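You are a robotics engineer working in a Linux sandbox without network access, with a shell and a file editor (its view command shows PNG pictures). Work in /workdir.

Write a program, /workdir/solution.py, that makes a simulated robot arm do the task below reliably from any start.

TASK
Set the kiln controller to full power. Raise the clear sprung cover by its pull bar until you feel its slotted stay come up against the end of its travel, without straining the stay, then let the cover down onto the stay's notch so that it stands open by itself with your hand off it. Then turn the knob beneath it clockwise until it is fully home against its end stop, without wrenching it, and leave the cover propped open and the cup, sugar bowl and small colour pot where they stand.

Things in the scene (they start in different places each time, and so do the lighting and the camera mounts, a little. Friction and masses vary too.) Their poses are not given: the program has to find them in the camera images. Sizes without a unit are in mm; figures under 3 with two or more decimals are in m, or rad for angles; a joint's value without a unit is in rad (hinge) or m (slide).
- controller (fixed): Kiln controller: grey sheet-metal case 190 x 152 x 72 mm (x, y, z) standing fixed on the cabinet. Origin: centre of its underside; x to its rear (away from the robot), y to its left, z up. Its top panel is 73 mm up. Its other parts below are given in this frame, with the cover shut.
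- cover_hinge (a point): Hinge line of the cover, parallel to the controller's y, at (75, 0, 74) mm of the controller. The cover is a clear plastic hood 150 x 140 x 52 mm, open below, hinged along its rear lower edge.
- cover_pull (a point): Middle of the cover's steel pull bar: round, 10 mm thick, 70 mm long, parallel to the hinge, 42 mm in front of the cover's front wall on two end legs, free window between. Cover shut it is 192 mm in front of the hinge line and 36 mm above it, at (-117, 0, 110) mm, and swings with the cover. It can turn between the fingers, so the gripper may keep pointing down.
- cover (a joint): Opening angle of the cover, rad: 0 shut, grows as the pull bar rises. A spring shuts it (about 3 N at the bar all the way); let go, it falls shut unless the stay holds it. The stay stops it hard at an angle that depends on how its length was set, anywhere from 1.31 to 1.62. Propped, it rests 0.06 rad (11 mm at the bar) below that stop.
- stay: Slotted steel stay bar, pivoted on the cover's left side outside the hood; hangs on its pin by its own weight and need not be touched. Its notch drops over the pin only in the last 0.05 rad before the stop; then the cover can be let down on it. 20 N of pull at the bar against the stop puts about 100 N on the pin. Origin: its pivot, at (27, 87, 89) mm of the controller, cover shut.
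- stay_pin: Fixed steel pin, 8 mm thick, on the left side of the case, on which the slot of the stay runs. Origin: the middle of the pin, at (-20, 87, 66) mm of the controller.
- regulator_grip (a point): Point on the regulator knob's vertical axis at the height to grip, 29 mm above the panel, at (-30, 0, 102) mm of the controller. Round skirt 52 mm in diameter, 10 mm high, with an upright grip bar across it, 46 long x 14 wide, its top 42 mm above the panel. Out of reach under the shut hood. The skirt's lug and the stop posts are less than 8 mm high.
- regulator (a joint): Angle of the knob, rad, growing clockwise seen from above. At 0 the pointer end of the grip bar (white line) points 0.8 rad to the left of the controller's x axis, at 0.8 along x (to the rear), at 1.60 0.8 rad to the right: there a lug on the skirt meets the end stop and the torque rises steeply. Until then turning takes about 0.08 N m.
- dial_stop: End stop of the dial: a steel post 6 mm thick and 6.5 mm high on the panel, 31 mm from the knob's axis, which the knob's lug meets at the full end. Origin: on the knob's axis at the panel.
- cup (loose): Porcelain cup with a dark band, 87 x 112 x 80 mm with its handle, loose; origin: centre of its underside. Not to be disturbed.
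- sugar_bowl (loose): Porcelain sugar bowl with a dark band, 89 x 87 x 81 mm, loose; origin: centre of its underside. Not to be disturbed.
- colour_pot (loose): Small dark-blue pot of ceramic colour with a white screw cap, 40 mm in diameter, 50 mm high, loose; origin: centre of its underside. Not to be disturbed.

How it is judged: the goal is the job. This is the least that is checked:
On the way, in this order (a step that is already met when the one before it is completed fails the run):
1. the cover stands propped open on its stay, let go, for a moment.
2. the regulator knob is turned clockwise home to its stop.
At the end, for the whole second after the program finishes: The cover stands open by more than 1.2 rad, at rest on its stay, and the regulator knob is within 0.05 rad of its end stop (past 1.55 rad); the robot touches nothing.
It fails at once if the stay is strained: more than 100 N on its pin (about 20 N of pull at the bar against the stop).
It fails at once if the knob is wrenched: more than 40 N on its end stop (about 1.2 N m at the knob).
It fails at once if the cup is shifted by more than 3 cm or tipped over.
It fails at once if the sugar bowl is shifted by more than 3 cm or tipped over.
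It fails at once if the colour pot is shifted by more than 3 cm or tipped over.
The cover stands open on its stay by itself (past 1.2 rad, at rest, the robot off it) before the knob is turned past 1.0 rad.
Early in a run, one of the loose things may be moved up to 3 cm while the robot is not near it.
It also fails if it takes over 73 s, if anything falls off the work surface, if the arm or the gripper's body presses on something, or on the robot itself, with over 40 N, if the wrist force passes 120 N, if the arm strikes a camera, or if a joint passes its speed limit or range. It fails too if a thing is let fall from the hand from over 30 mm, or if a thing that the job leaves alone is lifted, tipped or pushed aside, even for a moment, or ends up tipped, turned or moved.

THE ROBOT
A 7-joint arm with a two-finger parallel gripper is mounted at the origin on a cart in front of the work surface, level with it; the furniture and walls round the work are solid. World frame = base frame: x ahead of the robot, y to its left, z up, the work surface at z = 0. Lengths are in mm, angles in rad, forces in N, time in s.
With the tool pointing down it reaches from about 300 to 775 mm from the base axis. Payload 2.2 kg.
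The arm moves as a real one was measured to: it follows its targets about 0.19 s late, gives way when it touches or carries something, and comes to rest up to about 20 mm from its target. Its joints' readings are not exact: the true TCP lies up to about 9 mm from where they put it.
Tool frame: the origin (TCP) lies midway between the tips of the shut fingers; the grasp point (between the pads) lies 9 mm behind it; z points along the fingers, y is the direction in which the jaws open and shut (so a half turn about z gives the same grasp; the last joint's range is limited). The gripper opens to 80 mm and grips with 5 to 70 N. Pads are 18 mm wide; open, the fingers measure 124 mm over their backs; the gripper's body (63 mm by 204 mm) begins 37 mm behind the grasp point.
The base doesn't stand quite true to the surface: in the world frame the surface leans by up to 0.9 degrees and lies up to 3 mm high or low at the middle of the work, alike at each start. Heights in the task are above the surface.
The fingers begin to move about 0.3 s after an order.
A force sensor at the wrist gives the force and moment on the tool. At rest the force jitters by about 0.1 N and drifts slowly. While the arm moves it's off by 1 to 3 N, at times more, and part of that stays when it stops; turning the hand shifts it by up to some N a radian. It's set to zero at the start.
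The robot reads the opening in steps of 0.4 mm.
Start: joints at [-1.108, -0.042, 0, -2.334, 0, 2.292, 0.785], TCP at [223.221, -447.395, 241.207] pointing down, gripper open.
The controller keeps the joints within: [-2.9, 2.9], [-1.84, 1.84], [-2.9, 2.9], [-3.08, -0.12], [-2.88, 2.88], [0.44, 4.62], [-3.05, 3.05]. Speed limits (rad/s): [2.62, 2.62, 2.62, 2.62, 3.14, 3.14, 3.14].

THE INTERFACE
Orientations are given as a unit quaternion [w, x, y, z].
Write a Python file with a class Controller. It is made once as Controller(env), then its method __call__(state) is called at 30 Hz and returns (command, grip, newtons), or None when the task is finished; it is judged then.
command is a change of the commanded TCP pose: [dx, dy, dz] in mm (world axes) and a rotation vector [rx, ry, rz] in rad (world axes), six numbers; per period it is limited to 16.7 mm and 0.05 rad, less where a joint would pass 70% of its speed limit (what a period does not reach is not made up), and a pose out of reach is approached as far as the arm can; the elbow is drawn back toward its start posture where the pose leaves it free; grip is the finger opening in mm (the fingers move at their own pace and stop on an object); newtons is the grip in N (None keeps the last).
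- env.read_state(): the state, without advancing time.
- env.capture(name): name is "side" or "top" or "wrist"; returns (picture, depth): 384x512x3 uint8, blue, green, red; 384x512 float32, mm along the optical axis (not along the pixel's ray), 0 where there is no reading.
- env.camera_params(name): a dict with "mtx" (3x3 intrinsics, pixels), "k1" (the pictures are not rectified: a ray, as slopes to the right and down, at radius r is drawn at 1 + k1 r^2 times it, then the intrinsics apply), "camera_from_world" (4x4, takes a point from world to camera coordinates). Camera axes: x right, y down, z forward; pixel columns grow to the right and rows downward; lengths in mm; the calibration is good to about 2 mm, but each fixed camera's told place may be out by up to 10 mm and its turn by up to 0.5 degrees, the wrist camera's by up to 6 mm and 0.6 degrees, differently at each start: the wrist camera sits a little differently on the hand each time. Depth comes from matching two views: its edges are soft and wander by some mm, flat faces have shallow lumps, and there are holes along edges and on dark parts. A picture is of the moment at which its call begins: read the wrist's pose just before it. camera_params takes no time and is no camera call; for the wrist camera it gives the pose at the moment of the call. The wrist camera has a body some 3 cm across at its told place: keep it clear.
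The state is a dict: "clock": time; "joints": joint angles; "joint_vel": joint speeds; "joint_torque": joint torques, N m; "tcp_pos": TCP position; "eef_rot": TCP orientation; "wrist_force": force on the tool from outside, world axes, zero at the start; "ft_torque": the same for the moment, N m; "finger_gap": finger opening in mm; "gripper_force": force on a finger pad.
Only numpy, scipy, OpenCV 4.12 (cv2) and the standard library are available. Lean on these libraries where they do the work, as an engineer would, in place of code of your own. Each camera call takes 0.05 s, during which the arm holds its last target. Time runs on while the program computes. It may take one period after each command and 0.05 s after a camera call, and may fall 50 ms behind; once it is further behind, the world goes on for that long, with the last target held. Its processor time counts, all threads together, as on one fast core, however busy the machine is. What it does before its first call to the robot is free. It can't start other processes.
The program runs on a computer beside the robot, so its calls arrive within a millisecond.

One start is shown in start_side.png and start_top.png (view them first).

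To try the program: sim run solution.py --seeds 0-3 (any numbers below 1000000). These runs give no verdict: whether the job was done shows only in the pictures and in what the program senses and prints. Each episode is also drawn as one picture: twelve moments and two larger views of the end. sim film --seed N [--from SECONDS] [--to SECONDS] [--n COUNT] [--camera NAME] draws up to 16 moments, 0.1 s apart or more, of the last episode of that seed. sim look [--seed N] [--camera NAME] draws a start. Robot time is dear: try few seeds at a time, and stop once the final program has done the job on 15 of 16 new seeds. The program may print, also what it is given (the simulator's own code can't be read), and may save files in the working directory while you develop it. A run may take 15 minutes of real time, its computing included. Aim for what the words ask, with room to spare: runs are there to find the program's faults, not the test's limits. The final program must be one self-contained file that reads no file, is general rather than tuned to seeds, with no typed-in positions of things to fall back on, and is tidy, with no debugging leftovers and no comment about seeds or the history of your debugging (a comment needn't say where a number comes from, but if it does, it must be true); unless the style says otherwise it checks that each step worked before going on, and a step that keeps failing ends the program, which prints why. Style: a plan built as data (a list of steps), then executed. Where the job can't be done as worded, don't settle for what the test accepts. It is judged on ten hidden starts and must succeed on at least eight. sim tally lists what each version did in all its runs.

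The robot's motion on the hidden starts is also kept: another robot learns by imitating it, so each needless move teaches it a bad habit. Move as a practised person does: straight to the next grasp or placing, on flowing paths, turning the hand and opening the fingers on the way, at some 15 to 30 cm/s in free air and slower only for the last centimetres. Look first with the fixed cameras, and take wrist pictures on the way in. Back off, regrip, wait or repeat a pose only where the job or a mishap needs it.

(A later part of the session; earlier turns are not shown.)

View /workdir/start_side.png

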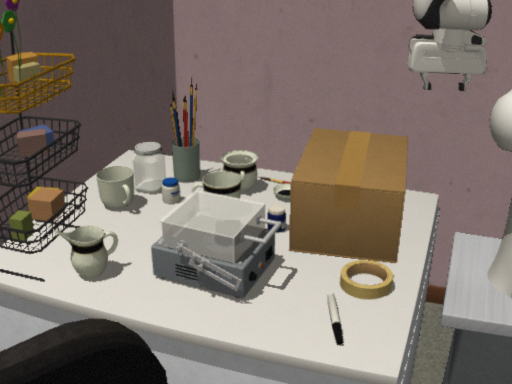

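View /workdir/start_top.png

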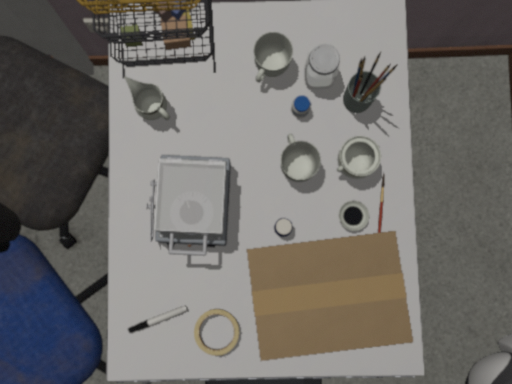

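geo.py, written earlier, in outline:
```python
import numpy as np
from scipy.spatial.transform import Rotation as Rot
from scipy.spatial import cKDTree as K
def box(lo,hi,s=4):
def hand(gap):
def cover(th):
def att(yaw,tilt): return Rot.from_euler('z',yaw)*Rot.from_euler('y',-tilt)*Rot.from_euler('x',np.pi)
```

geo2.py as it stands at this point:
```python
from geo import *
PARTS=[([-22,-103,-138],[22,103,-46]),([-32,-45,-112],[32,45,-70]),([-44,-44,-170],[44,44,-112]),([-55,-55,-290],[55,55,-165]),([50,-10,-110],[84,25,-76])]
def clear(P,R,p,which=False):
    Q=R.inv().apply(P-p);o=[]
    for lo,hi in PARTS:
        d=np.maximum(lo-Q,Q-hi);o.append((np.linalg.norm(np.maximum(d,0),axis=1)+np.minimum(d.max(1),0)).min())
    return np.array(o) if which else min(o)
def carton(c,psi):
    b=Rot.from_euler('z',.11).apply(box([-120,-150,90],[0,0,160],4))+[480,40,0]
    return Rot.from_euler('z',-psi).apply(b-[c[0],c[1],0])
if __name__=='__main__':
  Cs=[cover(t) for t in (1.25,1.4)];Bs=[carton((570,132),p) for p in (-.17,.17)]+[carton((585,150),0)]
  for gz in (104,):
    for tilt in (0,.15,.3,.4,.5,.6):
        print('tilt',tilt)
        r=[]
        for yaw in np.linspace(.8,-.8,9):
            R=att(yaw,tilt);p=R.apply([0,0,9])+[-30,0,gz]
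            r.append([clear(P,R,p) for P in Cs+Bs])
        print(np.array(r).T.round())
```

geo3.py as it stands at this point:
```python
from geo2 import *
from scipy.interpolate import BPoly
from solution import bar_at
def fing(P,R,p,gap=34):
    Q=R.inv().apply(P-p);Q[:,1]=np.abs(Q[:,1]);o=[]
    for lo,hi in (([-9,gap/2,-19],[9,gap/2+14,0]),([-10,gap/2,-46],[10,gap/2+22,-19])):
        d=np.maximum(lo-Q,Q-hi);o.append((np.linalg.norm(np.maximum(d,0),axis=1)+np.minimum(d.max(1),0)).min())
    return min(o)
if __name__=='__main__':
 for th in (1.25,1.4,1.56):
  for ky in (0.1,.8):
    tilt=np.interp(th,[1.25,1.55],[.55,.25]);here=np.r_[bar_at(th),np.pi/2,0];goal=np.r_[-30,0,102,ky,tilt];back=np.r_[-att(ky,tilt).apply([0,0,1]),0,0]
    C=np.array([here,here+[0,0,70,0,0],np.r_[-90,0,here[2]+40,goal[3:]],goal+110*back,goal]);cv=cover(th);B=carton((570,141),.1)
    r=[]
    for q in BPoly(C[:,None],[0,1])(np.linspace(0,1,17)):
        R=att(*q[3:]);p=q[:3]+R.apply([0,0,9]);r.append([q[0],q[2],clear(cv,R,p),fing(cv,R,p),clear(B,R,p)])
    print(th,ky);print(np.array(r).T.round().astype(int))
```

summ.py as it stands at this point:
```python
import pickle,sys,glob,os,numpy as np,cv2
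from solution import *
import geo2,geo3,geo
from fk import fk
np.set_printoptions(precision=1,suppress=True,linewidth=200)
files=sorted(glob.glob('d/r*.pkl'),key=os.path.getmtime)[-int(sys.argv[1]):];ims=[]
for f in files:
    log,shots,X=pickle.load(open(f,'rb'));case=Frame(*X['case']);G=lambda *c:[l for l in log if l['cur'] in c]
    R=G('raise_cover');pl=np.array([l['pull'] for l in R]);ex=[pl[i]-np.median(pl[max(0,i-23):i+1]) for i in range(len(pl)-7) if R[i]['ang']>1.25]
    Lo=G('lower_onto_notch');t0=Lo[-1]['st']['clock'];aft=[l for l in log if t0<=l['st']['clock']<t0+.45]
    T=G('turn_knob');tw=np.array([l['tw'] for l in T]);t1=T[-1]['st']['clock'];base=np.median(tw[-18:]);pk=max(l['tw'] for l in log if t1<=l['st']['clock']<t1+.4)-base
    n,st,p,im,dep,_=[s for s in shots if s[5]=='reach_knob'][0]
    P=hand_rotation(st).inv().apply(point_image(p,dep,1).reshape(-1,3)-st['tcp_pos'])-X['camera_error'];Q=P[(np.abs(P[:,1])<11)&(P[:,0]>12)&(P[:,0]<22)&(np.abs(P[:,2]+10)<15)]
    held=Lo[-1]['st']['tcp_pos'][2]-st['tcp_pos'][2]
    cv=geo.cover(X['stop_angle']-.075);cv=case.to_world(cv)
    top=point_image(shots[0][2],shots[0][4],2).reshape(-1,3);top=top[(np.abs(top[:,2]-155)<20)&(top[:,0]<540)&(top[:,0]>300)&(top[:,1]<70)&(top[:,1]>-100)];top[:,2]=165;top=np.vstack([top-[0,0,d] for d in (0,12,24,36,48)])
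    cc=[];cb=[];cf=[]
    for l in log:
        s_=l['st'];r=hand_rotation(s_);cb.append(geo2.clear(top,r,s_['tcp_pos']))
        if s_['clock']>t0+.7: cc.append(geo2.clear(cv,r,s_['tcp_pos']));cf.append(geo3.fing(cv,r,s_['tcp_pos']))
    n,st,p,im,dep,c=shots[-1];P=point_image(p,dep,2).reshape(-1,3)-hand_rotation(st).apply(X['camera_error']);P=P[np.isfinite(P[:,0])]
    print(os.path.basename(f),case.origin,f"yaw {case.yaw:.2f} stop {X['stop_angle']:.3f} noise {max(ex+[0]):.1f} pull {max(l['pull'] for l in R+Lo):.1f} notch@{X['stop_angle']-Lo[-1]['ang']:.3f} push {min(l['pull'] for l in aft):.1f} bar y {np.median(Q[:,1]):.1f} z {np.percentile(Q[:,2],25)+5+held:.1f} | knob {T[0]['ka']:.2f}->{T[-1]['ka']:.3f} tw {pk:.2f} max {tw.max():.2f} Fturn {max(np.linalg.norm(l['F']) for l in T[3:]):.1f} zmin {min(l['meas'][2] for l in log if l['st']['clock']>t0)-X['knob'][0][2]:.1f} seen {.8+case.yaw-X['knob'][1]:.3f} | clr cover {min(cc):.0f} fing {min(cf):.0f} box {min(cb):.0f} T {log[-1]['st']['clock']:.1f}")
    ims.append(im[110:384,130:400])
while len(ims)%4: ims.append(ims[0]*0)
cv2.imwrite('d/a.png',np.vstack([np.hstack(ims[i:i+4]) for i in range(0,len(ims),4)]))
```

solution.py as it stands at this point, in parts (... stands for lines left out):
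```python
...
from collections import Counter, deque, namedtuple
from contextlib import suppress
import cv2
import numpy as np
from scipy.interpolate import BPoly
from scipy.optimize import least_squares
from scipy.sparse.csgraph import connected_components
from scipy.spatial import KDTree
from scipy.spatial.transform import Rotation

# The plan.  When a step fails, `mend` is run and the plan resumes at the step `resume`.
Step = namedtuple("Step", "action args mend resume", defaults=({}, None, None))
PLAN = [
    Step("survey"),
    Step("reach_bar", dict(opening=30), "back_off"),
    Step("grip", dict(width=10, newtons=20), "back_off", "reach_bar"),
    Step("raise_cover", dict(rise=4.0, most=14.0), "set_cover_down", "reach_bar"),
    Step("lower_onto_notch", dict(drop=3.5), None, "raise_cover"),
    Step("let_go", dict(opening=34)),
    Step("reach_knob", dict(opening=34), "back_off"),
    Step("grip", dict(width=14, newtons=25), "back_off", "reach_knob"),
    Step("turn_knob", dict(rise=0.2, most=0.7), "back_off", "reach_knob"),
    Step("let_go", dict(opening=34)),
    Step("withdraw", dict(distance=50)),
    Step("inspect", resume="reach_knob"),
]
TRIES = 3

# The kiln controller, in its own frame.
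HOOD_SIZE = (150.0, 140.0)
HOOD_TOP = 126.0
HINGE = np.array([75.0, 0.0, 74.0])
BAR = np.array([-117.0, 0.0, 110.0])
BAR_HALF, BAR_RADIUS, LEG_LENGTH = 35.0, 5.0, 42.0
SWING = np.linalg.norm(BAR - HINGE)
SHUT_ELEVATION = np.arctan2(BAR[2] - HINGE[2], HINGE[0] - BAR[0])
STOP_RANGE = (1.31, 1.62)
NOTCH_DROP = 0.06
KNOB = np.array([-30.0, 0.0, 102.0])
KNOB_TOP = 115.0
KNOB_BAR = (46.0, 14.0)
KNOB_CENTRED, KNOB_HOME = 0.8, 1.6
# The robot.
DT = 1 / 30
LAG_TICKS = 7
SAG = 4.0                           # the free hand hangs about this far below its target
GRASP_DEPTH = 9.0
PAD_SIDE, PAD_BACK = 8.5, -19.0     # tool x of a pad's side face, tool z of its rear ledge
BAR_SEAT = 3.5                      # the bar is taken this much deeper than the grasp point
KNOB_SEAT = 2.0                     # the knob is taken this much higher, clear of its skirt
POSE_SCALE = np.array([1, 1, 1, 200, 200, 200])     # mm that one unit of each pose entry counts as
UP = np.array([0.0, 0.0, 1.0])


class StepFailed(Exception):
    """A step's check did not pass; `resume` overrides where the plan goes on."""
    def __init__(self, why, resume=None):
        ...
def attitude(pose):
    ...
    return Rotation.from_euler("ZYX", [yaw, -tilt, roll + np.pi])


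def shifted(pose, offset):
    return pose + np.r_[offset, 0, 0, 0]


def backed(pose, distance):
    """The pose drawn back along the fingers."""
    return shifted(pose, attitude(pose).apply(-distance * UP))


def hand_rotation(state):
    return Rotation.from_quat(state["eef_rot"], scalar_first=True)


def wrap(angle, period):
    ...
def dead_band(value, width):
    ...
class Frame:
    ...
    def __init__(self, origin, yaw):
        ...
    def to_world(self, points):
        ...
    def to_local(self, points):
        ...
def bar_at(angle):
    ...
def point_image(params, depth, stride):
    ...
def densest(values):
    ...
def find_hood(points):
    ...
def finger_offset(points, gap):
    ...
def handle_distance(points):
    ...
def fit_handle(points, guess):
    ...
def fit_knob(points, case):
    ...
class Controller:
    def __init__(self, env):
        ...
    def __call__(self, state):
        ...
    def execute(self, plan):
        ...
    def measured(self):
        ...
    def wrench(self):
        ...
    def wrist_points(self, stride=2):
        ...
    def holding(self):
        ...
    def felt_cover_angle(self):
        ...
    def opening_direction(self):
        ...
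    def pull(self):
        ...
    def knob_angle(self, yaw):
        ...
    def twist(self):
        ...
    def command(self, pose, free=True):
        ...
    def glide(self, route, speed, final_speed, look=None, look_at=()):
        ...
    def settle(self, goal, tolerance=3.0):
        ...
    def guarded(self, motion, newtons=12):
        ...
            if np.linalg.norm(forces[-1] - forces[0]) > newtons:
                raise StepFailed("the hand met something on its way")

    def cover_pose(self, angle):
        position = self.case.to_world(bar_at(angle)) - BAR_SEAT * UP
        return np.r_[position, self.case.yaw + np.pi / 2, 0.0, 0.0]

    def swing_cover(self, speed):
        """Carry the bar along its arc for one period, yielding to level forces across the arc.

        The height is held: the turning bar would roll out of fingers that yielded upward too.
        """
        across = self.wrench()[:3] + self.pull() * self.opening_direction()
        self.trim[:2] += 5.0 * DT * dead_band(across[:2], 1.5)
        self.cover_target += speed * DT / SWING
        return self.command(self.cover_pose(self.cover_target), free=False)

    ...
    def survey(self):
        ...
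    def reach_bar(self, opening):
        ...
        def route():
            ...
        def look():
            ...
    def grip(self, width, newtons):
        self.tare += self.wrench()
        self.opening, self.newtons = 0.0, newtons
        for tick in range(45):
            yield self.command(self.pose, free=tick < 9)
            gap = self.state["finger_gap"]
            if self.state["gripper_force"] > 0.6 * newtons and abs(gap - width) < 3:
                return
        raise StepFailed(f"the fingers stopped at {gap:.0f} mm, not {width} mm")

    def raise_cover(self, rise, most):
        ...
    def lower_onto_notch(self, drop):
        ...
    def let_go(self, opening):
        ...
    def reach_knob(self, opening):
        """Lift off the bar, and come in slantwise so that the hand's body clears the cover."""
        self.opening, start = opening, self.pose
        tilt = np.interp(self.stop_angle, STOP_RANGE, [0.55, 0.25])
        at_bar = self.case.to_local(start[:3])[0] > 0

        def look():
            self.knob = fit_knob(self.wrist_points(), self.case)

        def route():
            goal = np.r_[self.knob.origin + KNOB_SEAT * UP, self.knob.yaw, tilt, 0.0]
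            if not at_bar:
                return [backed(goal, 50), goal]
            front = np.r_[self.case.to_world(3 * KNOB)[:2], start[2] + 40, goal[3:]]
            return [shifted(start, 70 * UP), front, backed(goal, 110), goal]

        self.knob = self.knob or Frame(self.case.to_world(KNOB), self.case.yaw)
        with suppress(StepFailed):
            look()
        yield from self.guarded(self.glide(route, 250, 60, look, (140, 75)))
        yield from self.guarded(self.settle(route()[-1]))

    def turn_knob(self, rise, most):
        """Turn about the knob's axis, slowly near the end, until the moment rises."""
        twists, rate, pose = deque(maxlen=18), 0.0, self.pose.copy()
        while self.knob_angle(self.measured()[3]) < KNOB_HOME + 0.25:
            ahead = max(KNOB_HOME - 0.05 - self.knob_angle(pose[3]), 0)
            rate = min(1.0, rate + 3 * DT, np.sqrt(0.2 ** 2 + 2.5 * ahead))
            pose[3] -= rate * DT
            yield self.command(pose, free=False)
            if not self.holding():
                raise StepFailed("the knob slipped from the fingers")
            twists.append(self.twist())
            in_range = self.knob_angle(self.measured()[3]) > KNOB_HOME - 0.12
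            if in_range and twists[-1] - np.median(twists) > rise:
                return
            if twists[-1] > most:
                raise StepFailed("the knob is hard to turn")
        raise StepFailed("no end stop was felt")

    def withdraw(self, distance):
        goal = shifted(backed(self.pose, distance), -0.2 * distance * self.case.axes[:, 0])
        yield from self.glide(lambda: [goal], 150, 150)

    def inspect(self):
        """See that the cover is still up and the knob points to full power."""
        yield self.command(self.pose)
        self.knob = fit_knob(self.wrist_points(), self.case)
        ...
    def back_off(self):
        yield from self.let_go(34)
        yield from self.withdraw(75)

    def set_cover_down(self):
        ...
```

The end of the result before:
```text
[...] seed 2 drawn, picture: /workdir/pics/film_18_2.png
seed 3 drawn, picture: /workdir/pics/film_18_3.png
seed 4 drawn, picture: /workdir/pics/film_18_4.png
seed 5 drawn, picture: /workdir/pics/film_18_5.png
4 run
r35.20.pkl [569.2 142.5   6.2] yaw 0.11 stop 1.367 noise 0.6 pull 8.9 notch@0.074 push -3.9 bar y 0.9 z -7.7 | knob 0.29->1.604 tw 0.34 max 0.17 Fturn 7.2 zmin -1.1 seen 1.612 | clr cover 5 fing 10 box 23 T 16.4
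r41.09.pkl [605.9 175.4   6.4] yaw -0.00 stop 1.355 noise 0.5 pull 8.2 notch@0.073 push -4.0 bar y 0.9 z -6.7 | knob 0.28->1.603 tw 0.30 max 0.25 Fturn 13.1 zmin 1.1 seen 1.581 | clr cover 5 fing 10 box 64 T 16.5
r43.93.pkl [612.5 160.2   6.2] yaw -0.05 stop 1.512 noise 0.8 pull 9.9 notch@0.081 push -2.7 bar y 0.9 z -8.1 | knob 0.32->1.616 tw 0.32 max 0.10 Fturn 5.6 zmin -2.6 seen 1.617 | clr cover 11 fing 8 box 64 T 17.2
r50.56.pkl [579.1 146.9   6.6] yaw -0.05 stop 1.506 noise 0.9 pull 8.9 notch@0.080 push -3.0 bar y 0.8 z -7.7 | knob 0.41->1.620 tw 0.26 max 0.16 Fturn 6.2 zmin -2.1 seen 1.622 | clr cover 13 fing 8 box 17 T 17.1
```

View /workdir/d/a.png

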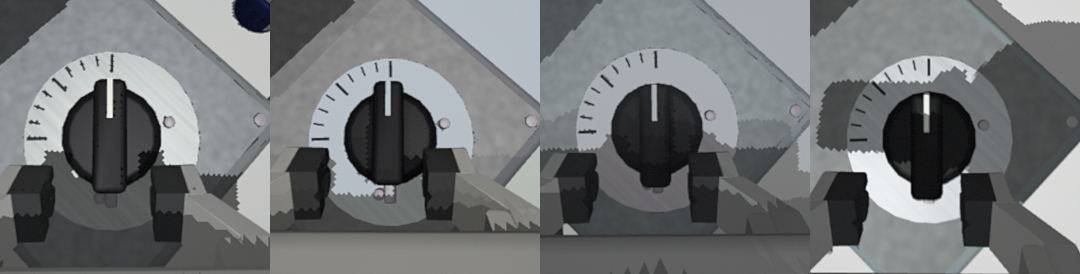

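```bash
cd /workdir; python3 - <<'E'
import pickle,numpy as np
np.set_printoptions(precision=2,suppress=True,linewidth=220)
S=np.array([1,1,1,57.3,57.3,57.3])
for tag in ('41.09','35.20'):
  log,shots,X=pickle.load(open(f'd/r{tag}.pkl','rb'))
  for l in [l for l in log if l['st']['clock']>10.5][::4 if tag=='41.09' else 8]:
    st=l['st'];print(f"{st['clock']:.2f} {l['cur'][:7]:7}",st['joints'],st['joint_vel'][[0,2,4,6]],(l['meas']*S).round(0),((l['meas']-l['pose'])*S).round(0),l['F'].round(0),round(l['tw'],2))
E
```

```bash
cd /workdir; sim film --seed 5 --from 11.5 --to 16.5 --n 12 --camera side
```

```text
10.52 reach_k [ 0.23  0.24  0.01 -1.84  0.19  2.2  -0.23] [0.   0.   0.43 0.61] [620. 176. 308.  66.  11.  -0.] [43.  9. 19. 14. -6.  0.] [-2. -0.  1.] -0.01
10.65 reach_k [ 0.23  0.18  0.01 -1.97  0.24  2.32 -0.15] [0.01 0.   0.43 0.53] [604. 173. 299.  59.  15.  -0.] [40.  7. 26. 13. -6.  0.] [-1.  0. -1.] -0.01
10.78 reach_k [ 0.24  0.12  0.01 -2.11  0.3   2.47 -0.09] [0.05 0.03 0.44 0.45] [588. 168. 285.  52.  18.  -0.] [33.  5. 30. 12. -5. -0.] [ 0. -0. -1.] -0.03
10.92 reach_k [ 0.24  0.09  0.02 -2.23  0.36  2.61 -0.04] [0.07 0.07 0.48 0.3 ] [572. 165. 267.  46.  21.  -0.] [22.  3. 33. 10. -4. -0.] [-2. -1.  1.] -0.05
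11.05 reach_k [ 0.25  0.08  0.03 -2.32  0.44  2.75 -0.01] [0.08 0.1  0.6  0.06] [559. 163. 247.  41.  24.  -0.] [10.  2. 35.  7. -3. -0.] [-1.  0.  0.] -0.05
11.23 reach_k [ 0.26  0.09  0.05 -2.4   0.55  2.89 -0.01] [0.02 0.12 0.44 0.  ] [544. 161. 222.  35.  26.   0.] [-5. -1. 30.  4. -2.  0.] [-2. -1. -2.] -0.05
11.37 reach_k [ 0.26  0.11  0.07 -2.42  0.62  2.96 -0.03] [-0.    0.18  0.71 -0.34] [541. 161. 209.  32.  27.   1.] [-12.  -2.  36.   2.  -2.   1.] [-3. -0. -1.] -0.08
11.50 reach_k [ 0.25  0.15  0.11 -2.42  0.72  3.02 -0.09] [-0.19  0.37  0.68 -0.48] [540. 163. 194.  31.  28.   1.] [-17.  -1.  37.   1.  -1.   1.] [-3.  0. -1.] -0.05
11.63 reach_k [ 0.22  0.2   0.17 -2.42  0.8   3.08 -0.15] [-0.34  0.45  0.45 -0.4 ] [539. 164. 176.  30.  28.   1.] [-22.  -2.  31.   0.  -1.   1.] [-2. -0. -0.] -0.08
11.82 reach_k [ 0.15  0.27  0.24 -2.38  0.84  3.13 -0.2 ] [-0.28  0.28  0.08 -0.16] [546. 165. 154.  30.  28.   0.] [-19.  -4.  20.  -0.  -1.   0.] [-3. -1. -1.] -0.08
11.95 reach_k [ 0.12  0.32  0.28 -2.35  0.85  3.15 -0.22] [-0.26  0.26  0.   -0.09] [552. 165. 144.  29.  28.   0.] [-15.  -5.  17.  -0.  -1.   0.] [-2. -1. -1.] -0.08
12.08 reach_k [ 0.08  0.36  0.31 -2.33  0.85  3.17 -0.23] [-0.21  0.22  0.   -0.05] [559. 166. 136.  29.  28.   0.] [-12.  -5.  16.  -1.  -1.   0.] [-2.  0. -2.] -0.07
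12.22 reach_k [ 0.06  0.39  0.33 -2.31  0.84  3.19 -0.23] [-0.15  0.16 -0.14  0.  ] [565. 169. 128.  29.  29.   0.] [-9. -4. 15. -1. -0.  0.] [-1. -0.  0.] -0.09
12.35 reach_k [ 0.04  0.43  0.35 -2.29  0.82  3.21 -0.23] [-0.1   0.09 -0.2  -0.  ] [570. 170. 120.  30.  29.   0.] [-6. -4. 12.  0. -0.  0.] [-2.  0. -0.] -0.07
12.48 reach_k [ 0.03  0.46  0.36 -2.27  0.79  3.23 -0.23] [-0.06  0.04 -0.23  0.07] [575. 172. 112.  31.  29.  -0.] [-1. -2.  4.  1. -0. -0.] [-2.  0. -1.] -0.08
12.62 grip    [ 0.03  0.48  0.36 -2.26  0.76  3.24 -0.21] [-0.04  0.02 -0.22  0.18] [578. 172. 107.  31.  29.  -1.] [ 2. -2. -2.  1. -0. -1.] [0. 0. 1.] 0.01
12.75 grip    [ 0.02  0.49  0.37 -2.26  0.73  3.24 -0.18] [-0.03  0.02 -0.2   0.22] [579. 173. 105.  30.  29.  -0.] [ 3. -1. -3.  1. -0. -0.] [0. 0. 1.] -0.0
12.88 grip    [ 0.02  0.49  0.37 -2.26  0.7   3.24 -0.15] [-0.03  0.02 -0.19  0.22] [580. 175. 107.  30.  29.  -0.] [ 5.  1. -2.  0.  0. -0.] [0. 0. 0.] -0.0
13.02 grip    [ 0.01  0.49  0.37 -2.26  0.68  3.24 -0.12] [-0.03  0.01 -0.2   0.2 ] [582. 177. 108.  30.  29.   0.] [ 6.  2. -1.  0.  0.  0.] [-0.  0.  1.] -0.0
13.15 turn_kn [ 0.01  0.49  0.37 -2.26  0.65  3.25 -0.1 ] [-0.02  0.   -0.21  0.17] [582. 177. 109.  30.  29.  -0.] [ 6.  3. -0.  1.  0. -0.] [-1.  0. -0.] 0.13
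13.28 turn_kn [ 0.01  0.49  0.37 -2.26  0.62  3.25 -0.07] [-0.01 -0.01 -0.14  0.21] [582. 177. 109.  30.  29.   0.] [ 6.  3. -0.  4.  0.  0.] [-2. -1.  1.] 0.24
13.42 turn_kn [ 0.02  0.49  0.36 -2.27  0.62  3.26 -0.03] [ 0.33 -0.29 -0.    0.47] [582. 177. 108.  28.  30.   0.] [ 7.  3. -0.  9.  0.  0.] [-8.  0.  9.] 0.23
13.55 turn_kn [ 0.11  0.48  0.27 -2.27  0.62  3.27  0.06] [ 1.13 -1.03  0.16  0.9 ] [582. 177. 108.  24.  29.   0.] [ 7.  3. -0. 12.  0.  0.] [-7.  1. 11.] 0.18
13.68 turn_kn [ 0.31  0.47  0.09 -2.26  0.67  3.28  0.19] [ 1.75 -1.58  0.54  0.9 ] [582. 176. 109.  17.  29.   0.] [ 7.  2. -0. 13.  0.  0.] [1. 3. 4.] 0.03
13.82 turn_kn [ 0.56  0.49 -0.13 -2.25  0.74  3.27  0.31] [ 1.85 -1.7   0.53  1.  ] [582. 176. 109.  10.  30.  -1.] [ 6.  2. -0. 14.  1. -1.] [ 6.  3. -1.] -0.2
13.95 turn_kn [ 0.8   0.53 -0.36 -2.24  0.79  3.23  0.47] [ 1.73 -1.69  0.13  1.4 ] [582. 176. 108.   3.  30.  -1.] [ 6.  1. -0. 14.  1. -1.] [ 6.  3. -0.] -0.31
14.08 turn_kn [ 1.01  0.59 -0.57 -2.23  0.79  3.16  0.67] [ 1.39 -1.39  0.    1.51] [582. 175. 108.  -5.  29.  -0.] [ 6.  1. -1. 14.  0. -0.] [ 7.  3. -3.] -0.36
14.22 turn_kn [ 1.17  0.67 -0.73 -2.22  0.79  3.08  0.87] [ 1.02 -1.04 -0.07  1.48] [581. 174. 108. -13.  29.  -0.] [ 5.  0. -1. 13.  0. -0.] [ 7.  3. -2.] -0.37
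14.35 turn_kn [ 1.28  0.74 -0.85 -2.2   0.76  3.    1.07] [ 0.69 -0.74 -0.25  1.46] [581. 174. 107. -21.  29.  -0.] [ 5. -1. -1. 12.  0. -0.] [ 6.  1. -3.] -0.37
14.48 turn_kn [ 1.36  0.81 -0.93 -2.19  0.73  2.92  1.25] [ 0.41 -0.47 -0.3   1.25] [580. 173. 107. -27.  29.  -0.] [ 5. -1. -2. 10.  0. -0.] [ 4.  1. -1.] -0.43
14.62 turn_kn [ 1.4   0.85 -0.97 -2.17  0.69  2.86  1.4 ] [ 0.21 -0.27 -0.32  1.  ] [580. 173. 107. -33.  30.  -0.] [ 4. -2. -2.  8.  1. -0.] [3. 1. 1.] -0.45
14.75 turn_kn [ 1.41  0.88 -1.   -2.16  0.64  2.81  1.52] [ 0.08 -0.13 -0.32  0.77] [580. 172. 107. -38.  30.  -0.] [ 4. -2. -2.  6.  1. -0.] [1. 1. 2.] -0.45
14.88 turn_kn [ 1.42  0.88 -1.01 -2.15  0.6   2.77  1.61] [-0.   -0.04 -0.32  0.56] [579. 172. 107. -41.  30.  -0.] [ 4. -2. -2.  4.  1. -0.] [1. 1. 2.] -0.45
15.02 turn_kn [ 1.42  0.88 -1.01 -2.14  0.56  2.76  1.67] [-0.01 -0.02 -0.3   0.46] [579. 172. 107. -43.  30.  -0.] [ 3. -2. -2.  4.  1. -0.] [3. 1. 1.] -0.46
15.15 turn_kn [ 1.42  0.88 -1.02 -2.14  0.52  2.74  1.73] [-0.01 -0.01 -0.29  0.43] [579. 172. 107. -44.  30.  -1.] [ 3. -3. -2.  4.  1. -1.] [1. 1. 2.] -0.46
15.28 turn_kn [ 1.42  0.88 -1.02 -2.13  0.48  2.73  1.79] [-0.02 -0.01 -0.29  0.39] [579. 172. 107. -46.  31.  -1.] [ 3. -3. -2.  4.  2. -1.] [-1.  1.  4.] -0.4
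15.42 let_go  [ 1.41  0.88 -1.02 -2.13  0.45  2.72  1.84] [-0.02  0.   -0.27  0.35] [579. 172. 107. -47.  31.  -1.] [ 1. -1. -1.  1.  1. -0.] [-1.  1.  4.] -0.23
15.55 let_go  [ 1.41  0.88 -1.02 -2.12  0.41  2.71  1.87] [-0.02  0.02 -0.32  0.09] [579. 171. 107. -47.  32.  -2.] [ 0. -0. -0.  0.  1. -1.] [1. 4. 0.] -0.48
15.68 let_go  [ 1.4   0.87 -1.01 -2.12  0.36  2.71  1.88] [-0.08  0.06 -0.29  0.12] [579. 172. 107. -45.  32.  -3.] [ 0.  0.  0.  1.  1. -2.] [-1.  3.  1.] -0.69
15.82 let_go  [ 1.39  0.86 -1.   -2.12  0.33  2.71  1.9 ] [-0.11  0.08 -0.28  0.15] [580. 171. 107. -45.  32.  -3.] [ 1. -1.  0.  2.  1. -2.] [1. 4. 0.] -0.66
15.95 withdra [ 1.38  0.85 -0.99 -2.13  0.29  2.72  1.92] [-0.1   0.07 -0.25  0.16] [581. 170. 107. -44.  32.  -3.] [ 5. -4. -5.  2.  1. -2.] [0. 4. 0.] -0.64
16.08 withdra [ 1.37  0.83 -0.98 -2.13  0.26  2.72  1.94] [-0.    0.   -0.22  0.21] [581. 171. 108. -45.  32.  -3.] [ 14.  -9. -17.   2.   1.  -2.] [1. 4. 0.] -0.67
16.22 withdra [ 1.37  0.8  -0.98 -2.14  0.23  2.73  1.97] [ 0.09 -0.04 -0.3   0.26] [579. 175. 114. -45.  32.  -2.] [ 20. -11. -25.   1.   1.  -1.] [ 1.  3. -0.] -0.68
16.35 withdra [ 1.4   0.76 -1.   -2.16  0.18  2.73  2.01] [ 0.31 -0.21 -0.31  0.26] [574. 183. 126. -46.  32.  -1.] [ 20.  -7. -20.   1.   1.  -0.] [1. 4. 2.] -0.66
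16.48 inspect [ 1.44  0.72 -1.03 -2.18  0.14  2.72  2.04] [ 0.3  -0.2  -0.29  0.23] [567. 191. 140. -46.  32.   0.] [15. -0. -9.  0.  1.  1.] [1. 4. 1.] -0.66
10.52 reach_k [ 0.19  0.05 -0.   -2.14  0.29  2.33 -0.31] [-0.   -0.    0.54  0.42] [563. 136. 296.  63.  15.   0.] [36. 10. 27. 13. -6.  0.] [-1.  1.  0.] 0.0
10.78 reach_k [ 0.2  -0.02  0.   -2.37  0.45  2.59 -0.25] [0.09 0.02 0.71 0.04] [534. 124. 263.  50.  21.   0.] [19.  3. 34.  9. -4.  0.] [-1.  1. -1.] -0.01
11.10 reach_k [ 0.25 -0.02  0.01 -2.51  0.7   2.84 -0.28] [ 0.13  0.04  0.76 -0.33] [509. 121. 221.  39.  26.   1.] [-7. -1. 33.  2. -2.  1.] [-0.  1. -1.] -0.02
11.37 reach_k [ 0.26  0.05  0.04 -2.52  0.97  2.94 -0.47] [ 0.    0.17  1.02 -0.81] [504. 121. 191.  36.  28.   1.] [-19.  -5.  36.   0.  -0.   1.] [0. 1. 0.] -0.02
11.68 reach_k [ 0.25  0.18  0.1  -2.45  1.2   3.01 -0.66] [-0.1   0.15  0.39 -0.38] [513. 127. 153.  35.  28.   1.] [-17.  -3.  20.  -0.  -1.   1.] [ 0.  1. -1.] -0.02
11.95 reach_k [ 0.21  0.26  0.14 -2.38  1.3   3.04 -0.77] [-0.13  0.15  0.32 -0.35] [525. 131. 134.  35.  28.   0.] [-10.  -3.  16.  -0.  -0.   0.] [ 1.  1. -1.] -0.02
12.22 reach_k [ 0.18  0.33  0.18 -2.32  1.38  3.06 -0.86] [-0.09  0.12  0.27 -0.3 ] [535. 134. 118.  35.  28.   0.] [-3. -3.  9. -0.  0.  0.] [-1.  0.  0.] -0.01
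12.48 grip    [ 0.17  0.38  0.19 -2.28  1.41  3.08 -0.89] [-0.02  0.03  0.04 -0.04] [541. 137. 107.  35.  28.   0.] [ 3. -0. -2. -0. -0.  0.] [ 0. -0. -0.] -0.01
12.75 grip    [ 0.17  0.38  0.2  -2.28  1.42  3.08 -0.9 ] [-0.01  0.02  0.01 -0.01] [542. 138. 106.  35.  28.   0.] [ 3.  1. -3. -0. -0.  0.] [-0. -1.  0.] -0.0
13.02 turn_kn [ 0.16  0.38  0.2  -2.28  1.42  3.09 -0.9 ] [-0.01  0.01  0.   -0.  ] [542. 138. 106.  35.  28.  -0.] [ 3.  1. -3.  2.  0. -0.] [ 1.  0. -2.] 0.02
13.28 turn_kn [ 0.16  0.39  0.22 -2.27  1.48  3.13 -0.9 ] [-0.    0.13  0.52  0.  ] [542. 138. 106.  32.  29.  -0.] [ 3.  1. -3. 11.  0. -0.] [ 2.  1. -4.] 0.12
13.55 turn_kn [ 0.22  0.43  0.21 -2.21  1.69  3.25 -0.9 ] [ 0.59 -0.44  0.75  0.25] [542. 137. 106.  20.  29.  -0.] [ 3.  0. -3. 14.  0. -0.] [ 1.  1. -3.] 0.01
13.82 turn_kn [ 0.3   0.48  0.18 -2.15  1.76  3.41 -0.7 ] [-0.01  0.22  0.32  0.62] [542. 137. 106.   6.  28.  -1.] [ 3. -0. -2. 15.  0. -1.] [ 4. -1. -4.] -0.22
14.08 turn_kn [ 0.28  0.55  0.24 -2.05  1.87  3.6  -0.57] [-0.07  0.21  0.42  0.42] [542. 136. 107. -10.  29.  -1.] [ 3. -1. -2. 14.  0. -1.] [ 2.  0. -3.] -0.34
14.35 turn_kn [ 0.27  0.63  0.29 -1.94  1.96  3.76 -0.47] [-0.05  0.12  0.27  0.33] [541. 136. 107. -23.  29.  -1.] [ 3. -1. -2. 11.  0. -1.] [ 2. -0. -2.] -0.41
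14.62 turn_kn [ 0.26  0.68  0.32 -1.85  2.02  3.86 -0.4 ] [-0.06  0.1   0.11  0.19] [541. 135. 107. -32.  29.  -2.] [ 3. -2. -2.  6.  0. -2.] [-0. -2. -1.] -0.45
14.88 turn_kn [ 0.24  0.71  0.34 -1.81  2.03  3.92 -0.36] [-0.06  0.08  0.03  0.12] [541. 135. 107. -36.  29.  -2.] [ 2. -2. -2.  5.  1. -2.] [-1. -1.  0.] -0.45
15.15 turn_kn [ 0.23  0.74  0.36 -1.78  2.04  3.96 -0.33] [-0.04  0.07  0.03  0.11] [541. 135. 107. -39.  29.  -2.] [ 2. -2. -2.  5.  1. -2.] [-1. -1.  1.] -0.45
15.42 let_go  [ 0.22  0.75  0.38 -1.76  2.04  3.99 -0.32] [-0.04  0.04 -0.   -0.  ] [541. 135. 106. -41.  29.  -2.] [ 0. -0. -0. -1.  0. -0.] [-1. -2.  0.] -0.13
15.68 let_go  [ 0.2   0.75  0.39 -1.76  2.03  3.99 -0.32] [-0.03  0.06 -0.05  0.  ] [542. 135. 107. -41.  29.  -2.] [ 1.  0.  0. -0. -0. -0.] [2. 0. 0.] -0.43
15.95 withdra [ 0.2   0.75  0.4  -1.76  2.03  3.99 -0.32] [-0.03  0.07 -0.   -0.  ] [542. 138. 108. -41.  29.  -1.] [ 13.  -4. -18.  -0.  -0.   0.] [ 1. -0.  0.] -0.43
16.22 withdra [ 0.19  0.73  0.44 -1.78  2.03  4.03 -0.32] [-0.01  0.15  0.05  0.  ] [533. 145. 121. -40.  29.  -2.] [ 18.  -5. -27.   1.   0.  -1.] [ 2. -0.  1.] -0.43
```

```text
picture: /workdir/pics/part_0_5.png
```

View /workdir/pics/part_0_5.png

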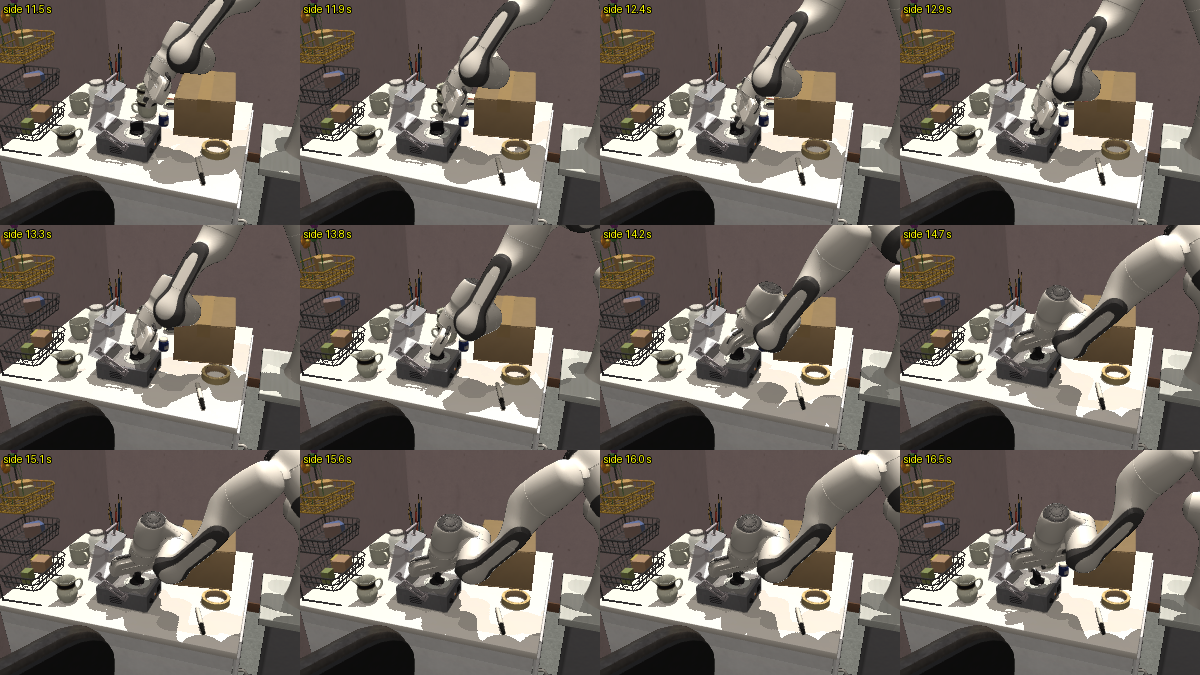

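```bash
cd /workdir; python3 - <<'E'
import pickle,numpy as np
np.set_printoptions(precision=2,suppress=True,linewidth=220)
S=np.array([1,1,1,57.3,57.3,57.3])
for tag in ('50.56','43.93','44.23'):
  log,shots,X=pickle.load(open(f'd/r{tag}.pkl','rb'));print(tag)
  for l in [l for l in log if l['cur']=='turn_knob'][:66:8]:
    st=l['st'];print(f"{st['clock']:.2f} {l['cur'][:7]:7}",st['joints'],st['joint_vel'][[0,2,4,6]],(l['meas']*S).round(0),l['F'].round(0),round(l['tw'],2))
E
cat > geo4.py <<'E'
from geo import *
from geo2 import carton
def rb(Q,hx,hy,z0,z1,r):
    d=np.c_[np.abs(Q[:,0])-hx,np.abs(Q[:,1])-hy,np.maximum(z0-Q[:,2],Q[:,2]-z1)]+r
    return (np.linalg.norm(np.maximum(d,0),axis=1)+np.minimum(d.max(1),0)-r).min()
def cyl(Q,r,z0,z1):
    d=np.c_[np.hypot(Q[:,0],Q[:,1])-r,np.maximum(z0-Q[:,2],Q[:,2]-z1)]
    return (np.linalg.norm(np.maximum(d,0),axis=1)+np.minimum(d.max(1),0)).min()
def clear(P,R,p,w=False):
    Q=R.inv().apply(P-p)
    o=[rb(Q,22,103,-138,-46,8),cyl(Q,32,-112,-70),cyl(Q,45,-170,-112),cyl(Q,52,-290,-165),np.linalg.norm(Q-[66.6,7.6,-93.2],axis=1).min()-20]
    return o if w else min(o)
if __name__=='__main__':
  Cs=[cover(t) for t in (1.25,1.35,1.45)];Bs=[carton((569,141),p) for p in (-.2,.2)]
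  print('yaw',np.linspace(.6,-.8,8))
  for tilt,off in ((0,0),(0,10),(.1,10),(.2,0),(.2,10),(.3,0),(.3,10),(.4,10)):
        print('tilt',tilt,'off',off)
        r=[]
        for yaw in np.linspace(.6,-.8,8):
            R=att(yaw,tilt);p=R.apply([0,0,9])+[-30-off*np.cos(yaw),-off*np.sin(yaw),104]
            r.append([clear(P,R,p) for P in Cs+Bs]+[np.argmin(clear(Cs[0],R,p,1))])
        print(np.array(r).T.round())
E
python3 geo4.py
```

```text
50.56
13.82 turn_kn [ 0.25  0.38  0.04 -2.37  0.21  3.11  0.51] [-0.05  0.1  -0.07  0.04] [552. 147. 106.  20.  21.  -0.] [-4.  5. -0.] -0.06
14.08 turn_kn [ 0.26  0.38  0.03 -2.37  0.2   3.11  0.54] [ 0.24 -0.23 -0.06  0.4 ] [552. 147. 106.  19.  21.   0.] [-5. -1.  3.] 0.15
14.35 turn_kn [ 0.48  0.39 -0.18 -2.37  0.19  3.11  0.77] [ 1.28 -1.18  0.    1.18] [552. 147. 106.   9.  21.   0.] [-3. -2. -0.] 0.09
14.62 turn_kn [ 0.8   0.43 -0.48 -2.37  0.19  3.09  1.1 ] [ 1.03 -0.95  0.    1.22] [551. 147. 106.  -6.  22.  -0.] [ 3. -1. -2.] -0.01
14.88 turn_kn [ 1.02  0.49 -0.68 -2.34  0.19  2.99  1.41] [ 0.63 -0.58  0.    1.12] [550. 146. 105. -21.  21.  -0.] [ 3. -2. -4.] -0.08
15.15 turn_kn [ 1.14  0.55 -0.79 -2.3   0.19  2.89  1.67] [ 0.25 -0.24  0.    0.77] [550. 146. 105. -34.  21.  -0.] [ 2. -3. -1.] -0.1
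15.42 turn_kn [ 1.17  0.57 -0.82 -2.27  0.19  2.81  1.83] [ 0.03 -0.04 -0.09  0.44] [550. 146. 105. -43.  21.  -0.] [ 0. -4.  1.] -0.07
15.68 turn_kn [ 1.17  0.58 -0.83 -2.26  0.16  2.78  1.92] [-0.   -0.01 -0.14  0.32] [550. 146. 105. -47.  21.  -0.] [ 2. -4. -1.] -0.07
43.93
13.85 turn_kn [ 0.25  0.44  0.04 -2.24  0.27  3.03  0.37] [ 0.   -0.01 -0.06  0.03] [586. 160. 107.  25.  20.  -0.] [-1. -0.  0.] 0.07
14.12 turn_kn [ 0.26  0.44  0.03 -2.24  0.26  3.03  0.41] [ 0.2  -0.2  -0.09  0.44] [586. 160. 107.  23.  20.  -0.] [-4. -0.  1.] 0.1
14.38 turn_kn [ 0.44  0.45 -0.14 -2.24  0.23  3.03  0.65] [ 1.01 -0.95 -0.09  1.23] [586. 160. 107.  13.  20.  -0.] [-4. -1.  1.] 0.04
14.65 turn_kn [ 0.7   0.48 -0.39 -2.24  0.21  3.02  0.99] [ 0.89 -0.84 -0.06  1.26] [586. 160. 107.  -2.  21.  -1.] [ 1. -0. -1.] -0.04
14.92 turn_kn [ 0.9   0.54 -0.58 -2.21  0.2   2.95  1.32] [ 0.59 -0.57 -0.03  1.17] [585. 159. 106. -17.  21.  -0.] [ 1. -1. -2.] -0.06
15.18 turn_kn [ 1.02  0.59 -0.69 -2.17  0.19  2.84  1.6 ] [ 0.28 -0.28 -0.06  0.93] [585. 159. 106. -31.  21.  -0.] [-2. -2. -2.] -0.1
15.45 turn_kn [ 1.06  0.61 -0.73 -2.14  0.17  2.75  1.81] [ 0.04 -0.05 -0.11  0.58] [584. 158. 106. -41.  20.  -1.] [-3. -2.  1.] -0.13
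15.72 turn_kn [ 1.06  0.62 -0.74 -2.12  0.13  2.71  1.92] [-0.    0.   -0.14  0.34] [584. 158. 106. -46.  21.  -1.] [-3. -3.  0.] -0.13
15.98 turn_kn [ 1.06  0.62 -0.74 -2.11  0.1   2.68  2.01] [-0.02  0.02 -0.14  0.28] [584. 158. 106. -49.  21.  -1.] [-3. -2. -2.] -0.05
44.23
14.25 turn_kn [ 0.28  0.41 -0.03 -2.28  0.03  2.98  0.77] [ 0.02  0.02 -0.01  0.01] [571. 146. 107.  14.  17.  -0.] [-5.  9.  3.] 0.14
14.52 turn_kn [ 0.3   0.41 -0.04 -2.28  0.03  2.98  0.8 ] [ 0.22 -0.22 -0.06  0.41] [571. 146. 107.  13.  17.  -0.] [-3.  0.  0.] 0.08
14.78 turn_kn [ 0.45  0.41 -0.18 -2.28 -0.    2.98  1.03] [ 0.81 -0.77 -0.11  1.17] [571. 146. 107.   3.  17.  -0.] [-3. -0.  2.] 0.05
15.05 turn_kn [ 0.65  0.44 -0.37 -2.27 -0.02  2.95  1.35] [ 0.64 -0.6  -0.05  1.16] [570. 145. 106. -12.  18.  -0.] [ 2. -0. -0.] 0.04
15.32 turn_kn [ 0.79  0.47 -0.5  -2.24 -0.03  2.86  1.64] [ 0.39 -0.35 -0.01  1.01] [570. 145. 106. -27.  18.  -0.] [ 2. -0. -1.] -0.05
15.58 turn_kn [ 0.85  0.49 -0.56 -2.2  -0.03  2.78  1.86] [ 0.13 -0.11 -0.02  0.66] [570. 144. 106. -39.  17.  -0.] [ 2. -1. -0.] -0.1
15.85 turn_kn [ 0.87  0.5  -0.57 -2.18 -0.04  2.72  2.  ] [-0.   -0.   -0.06  0.34] [569. 144. 106. -46.  17.  -0.] [ 2.  0. -0.] -0.15
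16.12 turn_kn [ 0.87  0.5  -0.57 -2.17 -0.06  2.7   2.07] [-0.    0.   -0.07  0.26] [569. 144. 106. -50.  17.  -0.] [ 2.  1. -1.] -0.18
19.58 turn_kn [ 0.65  0.46 -0.36 -2.15 -0.26  2.66  2.27] [-0.03  0.03  0.   -0.  ] [568. 146. 104. -53.  17.  -0.] [-5. -2.  5.] 0.25
yaw [ 0.6  0.4  0.2  0.  -0.2 -0.4 -0.6 -0.8]
tilt 0 off 0
[[-13.   4.  10.  10.   9.   4. -13. -17.]
 [ -1.  13.  13.  13.  13.  15.  -1. -11.]
 [ 14.  21.  20.  20.  22.  25.  14.   1.]
 [ 75.  58.  39.  24.  19.  19.  23.  37.]
 [ 80.  80.  70.  55.  37.  19.   8.   9.]
 [  0.   0.   4.   4.   4.   0.   0.   0.]]
tilt 0 off 10
[[ -4.   8.   8.   8.   8.   9.  -4. -17.]
 [  8.  16.  16.  16.  17.  20.   8.  -7.]
 [ 23.  27.  26.  26.  28.  31.  23.   8.]
 [ 65.  48.  30.  17.  19.  20.  30.  46.]
 [ 71.  71.  60.  45.  27.  10.   8.   9.]
 [  0.   4.   4.   4.   4.   4.   0.   0.]]
tilt 0.1 off 10
[[  6.   4.   4.   4.   5.   8.   7. -11.]
 [ 18.  16.  15.  16.  17.  20.  20.   1.]
 [ 32.  29.  28.  28.  30.  34.  34.  16.]
 [ 59.  42.  24.  15.  19.  21.  34.  50.]
 [ 64.  65.  54.  39.  22.   6.   8.  10.]
 [  4.   4.   4.   4.   4.   4.   0.   0.]]
tilt 0.2 off 0
[[ 1. -1. -1. -1.  0.  3.  7. -9.]
 [15. 12. 11. 11. 13. 17. 21.  3.]
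 [28. 26. 24. 25. 27. 31. 30. 17.]
 [61. 45. 27. 16. 19. 20. 30. 45.]
 [60. 62. 57. 43. 25.  9.  8.  9.]
 [ 4.  4.  4.  4.  4.  4.  4.  0.]]
tilt 0.2 off 10
[[ 7.  5.  5.  5.  7. 10. 14.  0.]
 [22. 20. 19. 19. 21. 25. 29. 12.]
 [36. 34. 33. 34. 36. 39. 39. 23.]
 [52. 35. 18. 14. 19. 24. 38. 54.]
 [53. 55. 47. 33. 15.  3.  8. 12.]
 [ 4.  4.  4.  4.  4.  4.  4.  0.]]
tilt 0.3 off 0
[[ 5.  3.  2.  3.  5.  8. 12. -0.]
 [19. 17. 16. 17. 19. 23. 26. 11.]
 [34. 32. 31. 32. 34. 37. 34. 20.]
 [54. 38. 21. 14. 19. 21. 33. 49.]
 [49. 52. 49. 35. 18.  4.  8. 10.]
 [ 4.  4.  4.  4.  4.  4.  4.  0.]]
tilt 0.3 off 10
[[12. 11. 11. 11. 13. 16. 20.  9.]
 [27. 26. 25. 26. 28. 31. 35. 18.]
 [42. 40. 40. 41. 43. 46. 42. 26.]
 [44. 28. 13. 14. 19. 26. 41. 58.]
 [42. 46. 40. 26.  9.  2.  8. 14.]
 [ 4.  4.  4.  4.  4.  4.  4.  0.]]
tilt 0.4 off 10
[[19. 19. 19. 20. 22. 24. 28. 13.]
 [34. 34. 34. 35. 37. 39. 40. 22.]
 [48. 49. 49. 50. 52. 53. 44. 30.]
 [36. 20.  8. 14. 19. 29. 45. 63.]
 [31. 36. 32. 18.  2.  2.  8. 17.]
 [ 4.  4.  4.  4.  4.  4.  4.  0.]]
```

```bash
cd /workdir; python3 - <<'E'
s=open('solution.py').read()
def rep(a,b):
    global s
    assert s.count(a)==1,a
    s=s.replace(a,b)
rep('''def backed(pose, distance):
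    """The pose drawn back along the fingers."""
    return shifted(pose, attitude(pose).apply(-distance * UP))
''','''def backed(pose, distance, slant):
    """The pose drawn up and back, in the plane between the pads, `slant` off the vertical."""
    return shifted(pose, Rotation.from_euler("ZY", [pose[3], -slant]).apply(distance * UP))
''')
rep('''    def swing_cover(self, speed):''','''    def knob_pose(self, yaw):
        """Hold on the knob at a heading.

        The lower the cover stands, the more the hand leans away from it and the nearer to the
        tail it takes the grip bar, so that its body and camera stay clear.  A greater lean
        would bring the tool in line with the forearm.
        """
        tilt, tailward = (np.interp(self.stop_angle, STOP_RANGE, span) for span in ([0.32, 0.05], [11, 3]))
        position = Frame(self.knob.origin, yaw).to_world(np.array([-tailward, 0.0, KNOB_SEAT]))
        return np.r_[position, yaw, tilt, 0.0]

    def swing_cover(self, speed):''')
rep('''        tilt = np.interp(self.stop_angle, STOP_RANGE, [0.55, 0.25])
''','')
rep('''            goal = np.r_[self.knob.origin + KNOB_SEAT * UP, self.knob.yaw, tilt, 0.0]
            if not at_bar:
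                return [backed(goal, 50), goal]
            front = np.r_[self.case.to_world(3 * KNOB)[:2], start[2] + 40, goal[3:]]
            return [shifted(start, 70 * UP), front, backed(goal, 110), goal]
''','''            goal = self.knob_pose(self.knob.yaw)
            if not at_bar:
                return [backed(goal, 50, SLANT), goal]
            in_front = np.r_[self.case.to_world(BAR)[:2], start[2] + 40, goal[3:]]
            return [shifted(start, 70 * UP), in_front, backed(goal, 100, SLANT), goal]
''')
rep('''"""Lift off the bar, and come in slantwise so that the hand's body clears the cover."""''','''"""Lift off the bar, and curve down in front of the cover to the knob."""''')
rep('''twists, rate, pose = deque(maxlen=18), 0.0, self.pose.copy()''','''twists, rate, yaw = deque(maxlen=18), 0.0, self.pose[3]''')
rep('self.knob_angle(pose[3]), 0)','self.knob_angle(yaw), 0)')
rep('''            pose[3] -= rate * DT
            yield self.command(pose, free=False)''','''            yaw -= rate * DT
            yield self.command(self.knob_pose(yaw), free=False)''')
rep('rate = min(1.0,','rate = min(0.9,')
rep('if twists[-1] > most:','if twists[-1] - min(twists) > most:')
rep('most=0.7','most=0.6')
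rep('''    def withdraw(self, distance):
        goal = shifted(backed(self.pose, distance), -0.2 * distance * self.case.axes[:, 0])
''','''    def withdraw(self, distance, slant):
        goal = backed(self.pose, distance, slant)
''')
rep('dict(distance=50)','dict(distance=55, slant=SLANT)')
rep('''        yield from self.withdraw(75)''','''        at_knob = self.pose[4] > 0.02
        yield from self.withdraw(75, SLANT if at_knob else 0.0)''')
rep('''# The plan.''','''SLANT = 0.5     # angle off the vertical at which the hand comes to the knob and leaves it

# The plan.''')
rep('''            yield self.command(self.pose, free=tick < 9)
''','''            self.trim[:2] *= 0.85 if tick < 4 else 1.0      # stop pushing against joint friction
            yield self.command(self.pose, free=tick < 9)
''')
rep('KNOB_SEAT = 2.0','KNOB_SEAT = 3.0')
open('solution.py','w').write(s)
s=open('summ.py').read().replace('geo2.clear','geo4.clear').replace('import geo2,','import geo4,geo2,').replace("T {log","q6 {max(l['st']['joints'][5] for l in log):.2f} q1 {max(l['st']['joints'][0] for l in log):.2f} T {log").replace("-.075","-.072")
open('summ.py','w').write(s)
E
cat > geo5.py <<'E'
from geo4 import *
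from geo3 import fing
from scipy.interpolate import BPoly
from solution import bar_at,backed
for th in (1.25,1.4,1.56):
  for ky in (0.2,.7):
    tilt,off=(np.interp(th+.072,[1.31,1.62],sp) for sp in ([.32,.05],[11,3]));here=np.r_[bar_at(th)+[0,0,1],np.pi/2,0,0]
    kp=lambda y:np.r_[-30-off*np.cos(y),-off*np.sin(y),105,y,tilt,0];goal=kp(ky)
    C=np.array([here,here+[0,0,70,0,0,0],np.r_[-117,0,here[2]+40,goal[3:]],backed(goal,100,.5),goal]);cv=cover(th);B=carton((570,141),.15)
    r=[]
    for q in list(BPoly(C[:,None],[0,1])(np.linspace(0,1,17)))+[kp(y) for y in (0,-.4,-.8)]+[backed(kp(-.8),d,.5) for d in (20,40,55,75)]:
        R=att(*q[3:5]);p=q[:3]+R.apply([0,0,9]);r.append([q[0],q[2],clear(cv,R,p),fing(cv,R,p),clear(B,R,p)])
    print(th,ky);print(np.array(r).T.round().astype(int))
E
python3 -c "import numpy as np;np.set_printoptions(linewidth=200);import geo5"
```

```text
1.25 0.2
[[ 49  45  36  23   7 -10 -26 -40 -53 -63 -69 -72 -72 -68 -61 -52 -40 -41 -40 -37 -44 -51 -56 -62]
 [269 284 294 300 302 300 294 285 272 256 238 218 197 174 151 127 105 105 105 105 123 140 153 171]
 [ 32  47  57  63  64  63  60  59  62  70  76  67  59  51  41  22  12  13  17  10  14  18  22  29]
 [ 11  10  11  17  23  29  40  54  68  74  76  80  83  86  87  74  57  55  50  47  52  62  62  63]
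 [171 184 193 200 204 202 192 178 159 138 116  94  72  51  35  33  37  22   5  20  28  41  53  70]]
1.25 0.7
[[ 49  45  36  23   8  -8 -24 -38 -50 -59 -64 -67 -66 -62 -56 -47 -38 -41 -40 -37 -44 -51 -56 -62]
 [269 284 294 300 302 300 294 285 272 256 238 218 197 174 151 127 105 105 105 105 123 140 153 171]
 [ 32  47  57  63  64  61  57  50  45  43  46  49  36  26  25  23  14  13  17  10  14  18  22  29]
 [ 11  10  11  17  23  28  37  49  57  65  64  64  63  64  65  70  66  55  50  47  52  62  62  63]
 [171 184 192 197 199 196 189 176 160 142 122 101  81  65  54  47  42  22   5  20  28  41  53  70]]
1.4 0.2
[[ 78  74  63  47  29   9 -10 -28 -43 -55 -63 -67 -68 -64 -57 -48 -37 -37 -36 -35 -41 -48 -53 -60]
 [270 285 296 302 304 302 296 286 273 257 239 219 197 174 151 128 105 105 105 105 123 140 153 171]
 [ 32  47  58  64  65  64  60  61  70  83  82  76  70  58  41  26  22  22  28  14  19  25  29  36]
 [ 11   9  12  19  25  37  53  70  79  85  91  97 100 102  92  72  55  54  51  50  54  63  73  80]
 [184 196 203 207 211 209 201 186 167 146 123 101  79  59  44  43  50  34   6  14  21  36  48  66]]
1.4 0.7
[[ 78  74  63  47  29  10  -8 -25 -40 -51 -58 -62 -62 -59 -53 -44 -35 -37 -36 -35 -41 -48 -53 -60]
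 [270 285 296 302 304 302 296 286 273 257 239 219 197 174 151 128 105 105 105 105 123 140 153 171]
 [ 32  47  58  64  65  63  58  52  48  51  57  52  42  35  34  29  22  22  28  14  19  25  29  36]
 [ 11   9  12  18  24  36  50  64  72  75  79  79  80  81  81  81  63  54  51  50  54  63  73  80]
 [184 195 201 204 204 202 195 183 168 149 129 109  89  73  64  59  59  34   6  14  21  36  48  66]]
1.56 0.2
[[109 104  91  73  52  29   7 -14 -32 -46 -56 -62 -63 -60 -54 -44 -33 -33 -33 -32 -39 -45 -50 -57]
 [267 283 293 299 301 299 293 284 271 256 238 218 196 174 151 127 105 105 105 105 123 140 153 171]
 [ 33  48  59  65  67  65  61  67  81  92  93  89  75  60  46  36  34  34  41  24  29  35  41  49]
 [ 12   7  13  19  29  47  68  78  88  99 108 114 118 111  90  70  53  53  51  52  55  65  75  90]
 [198 208 212 214 215 214 207 192 173 151 128 106  84  65  53  52  62  46  12  10  15  30  43  61]]
1.56 0.7
[[109 104  91  73  52  30   8 -12 -29 -43 -52 -57 -58 -56 -50 -41 -32 -33 -33 -32 -39 -45 -50 -57]
 [267 283 293 299 301 299 293 284 271 256 238 218 196 174 151 127 105 105 105 105 123 140 153 171]
 [ 33  48  59  65  67  64  59  56  59  66  68  60  54  50  45  37  28  34  41  24  29  35  41  49]
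 [ 12   7  13  19  28  46  65  74  81  89  94  97  99  98  97  80  60  53  51  52  55  65  75  90]
 [198 207 211 211 208 205 199 188 172 154 135 115  96  81  73  71  76  46  12  10  15  30  43  61]]
```

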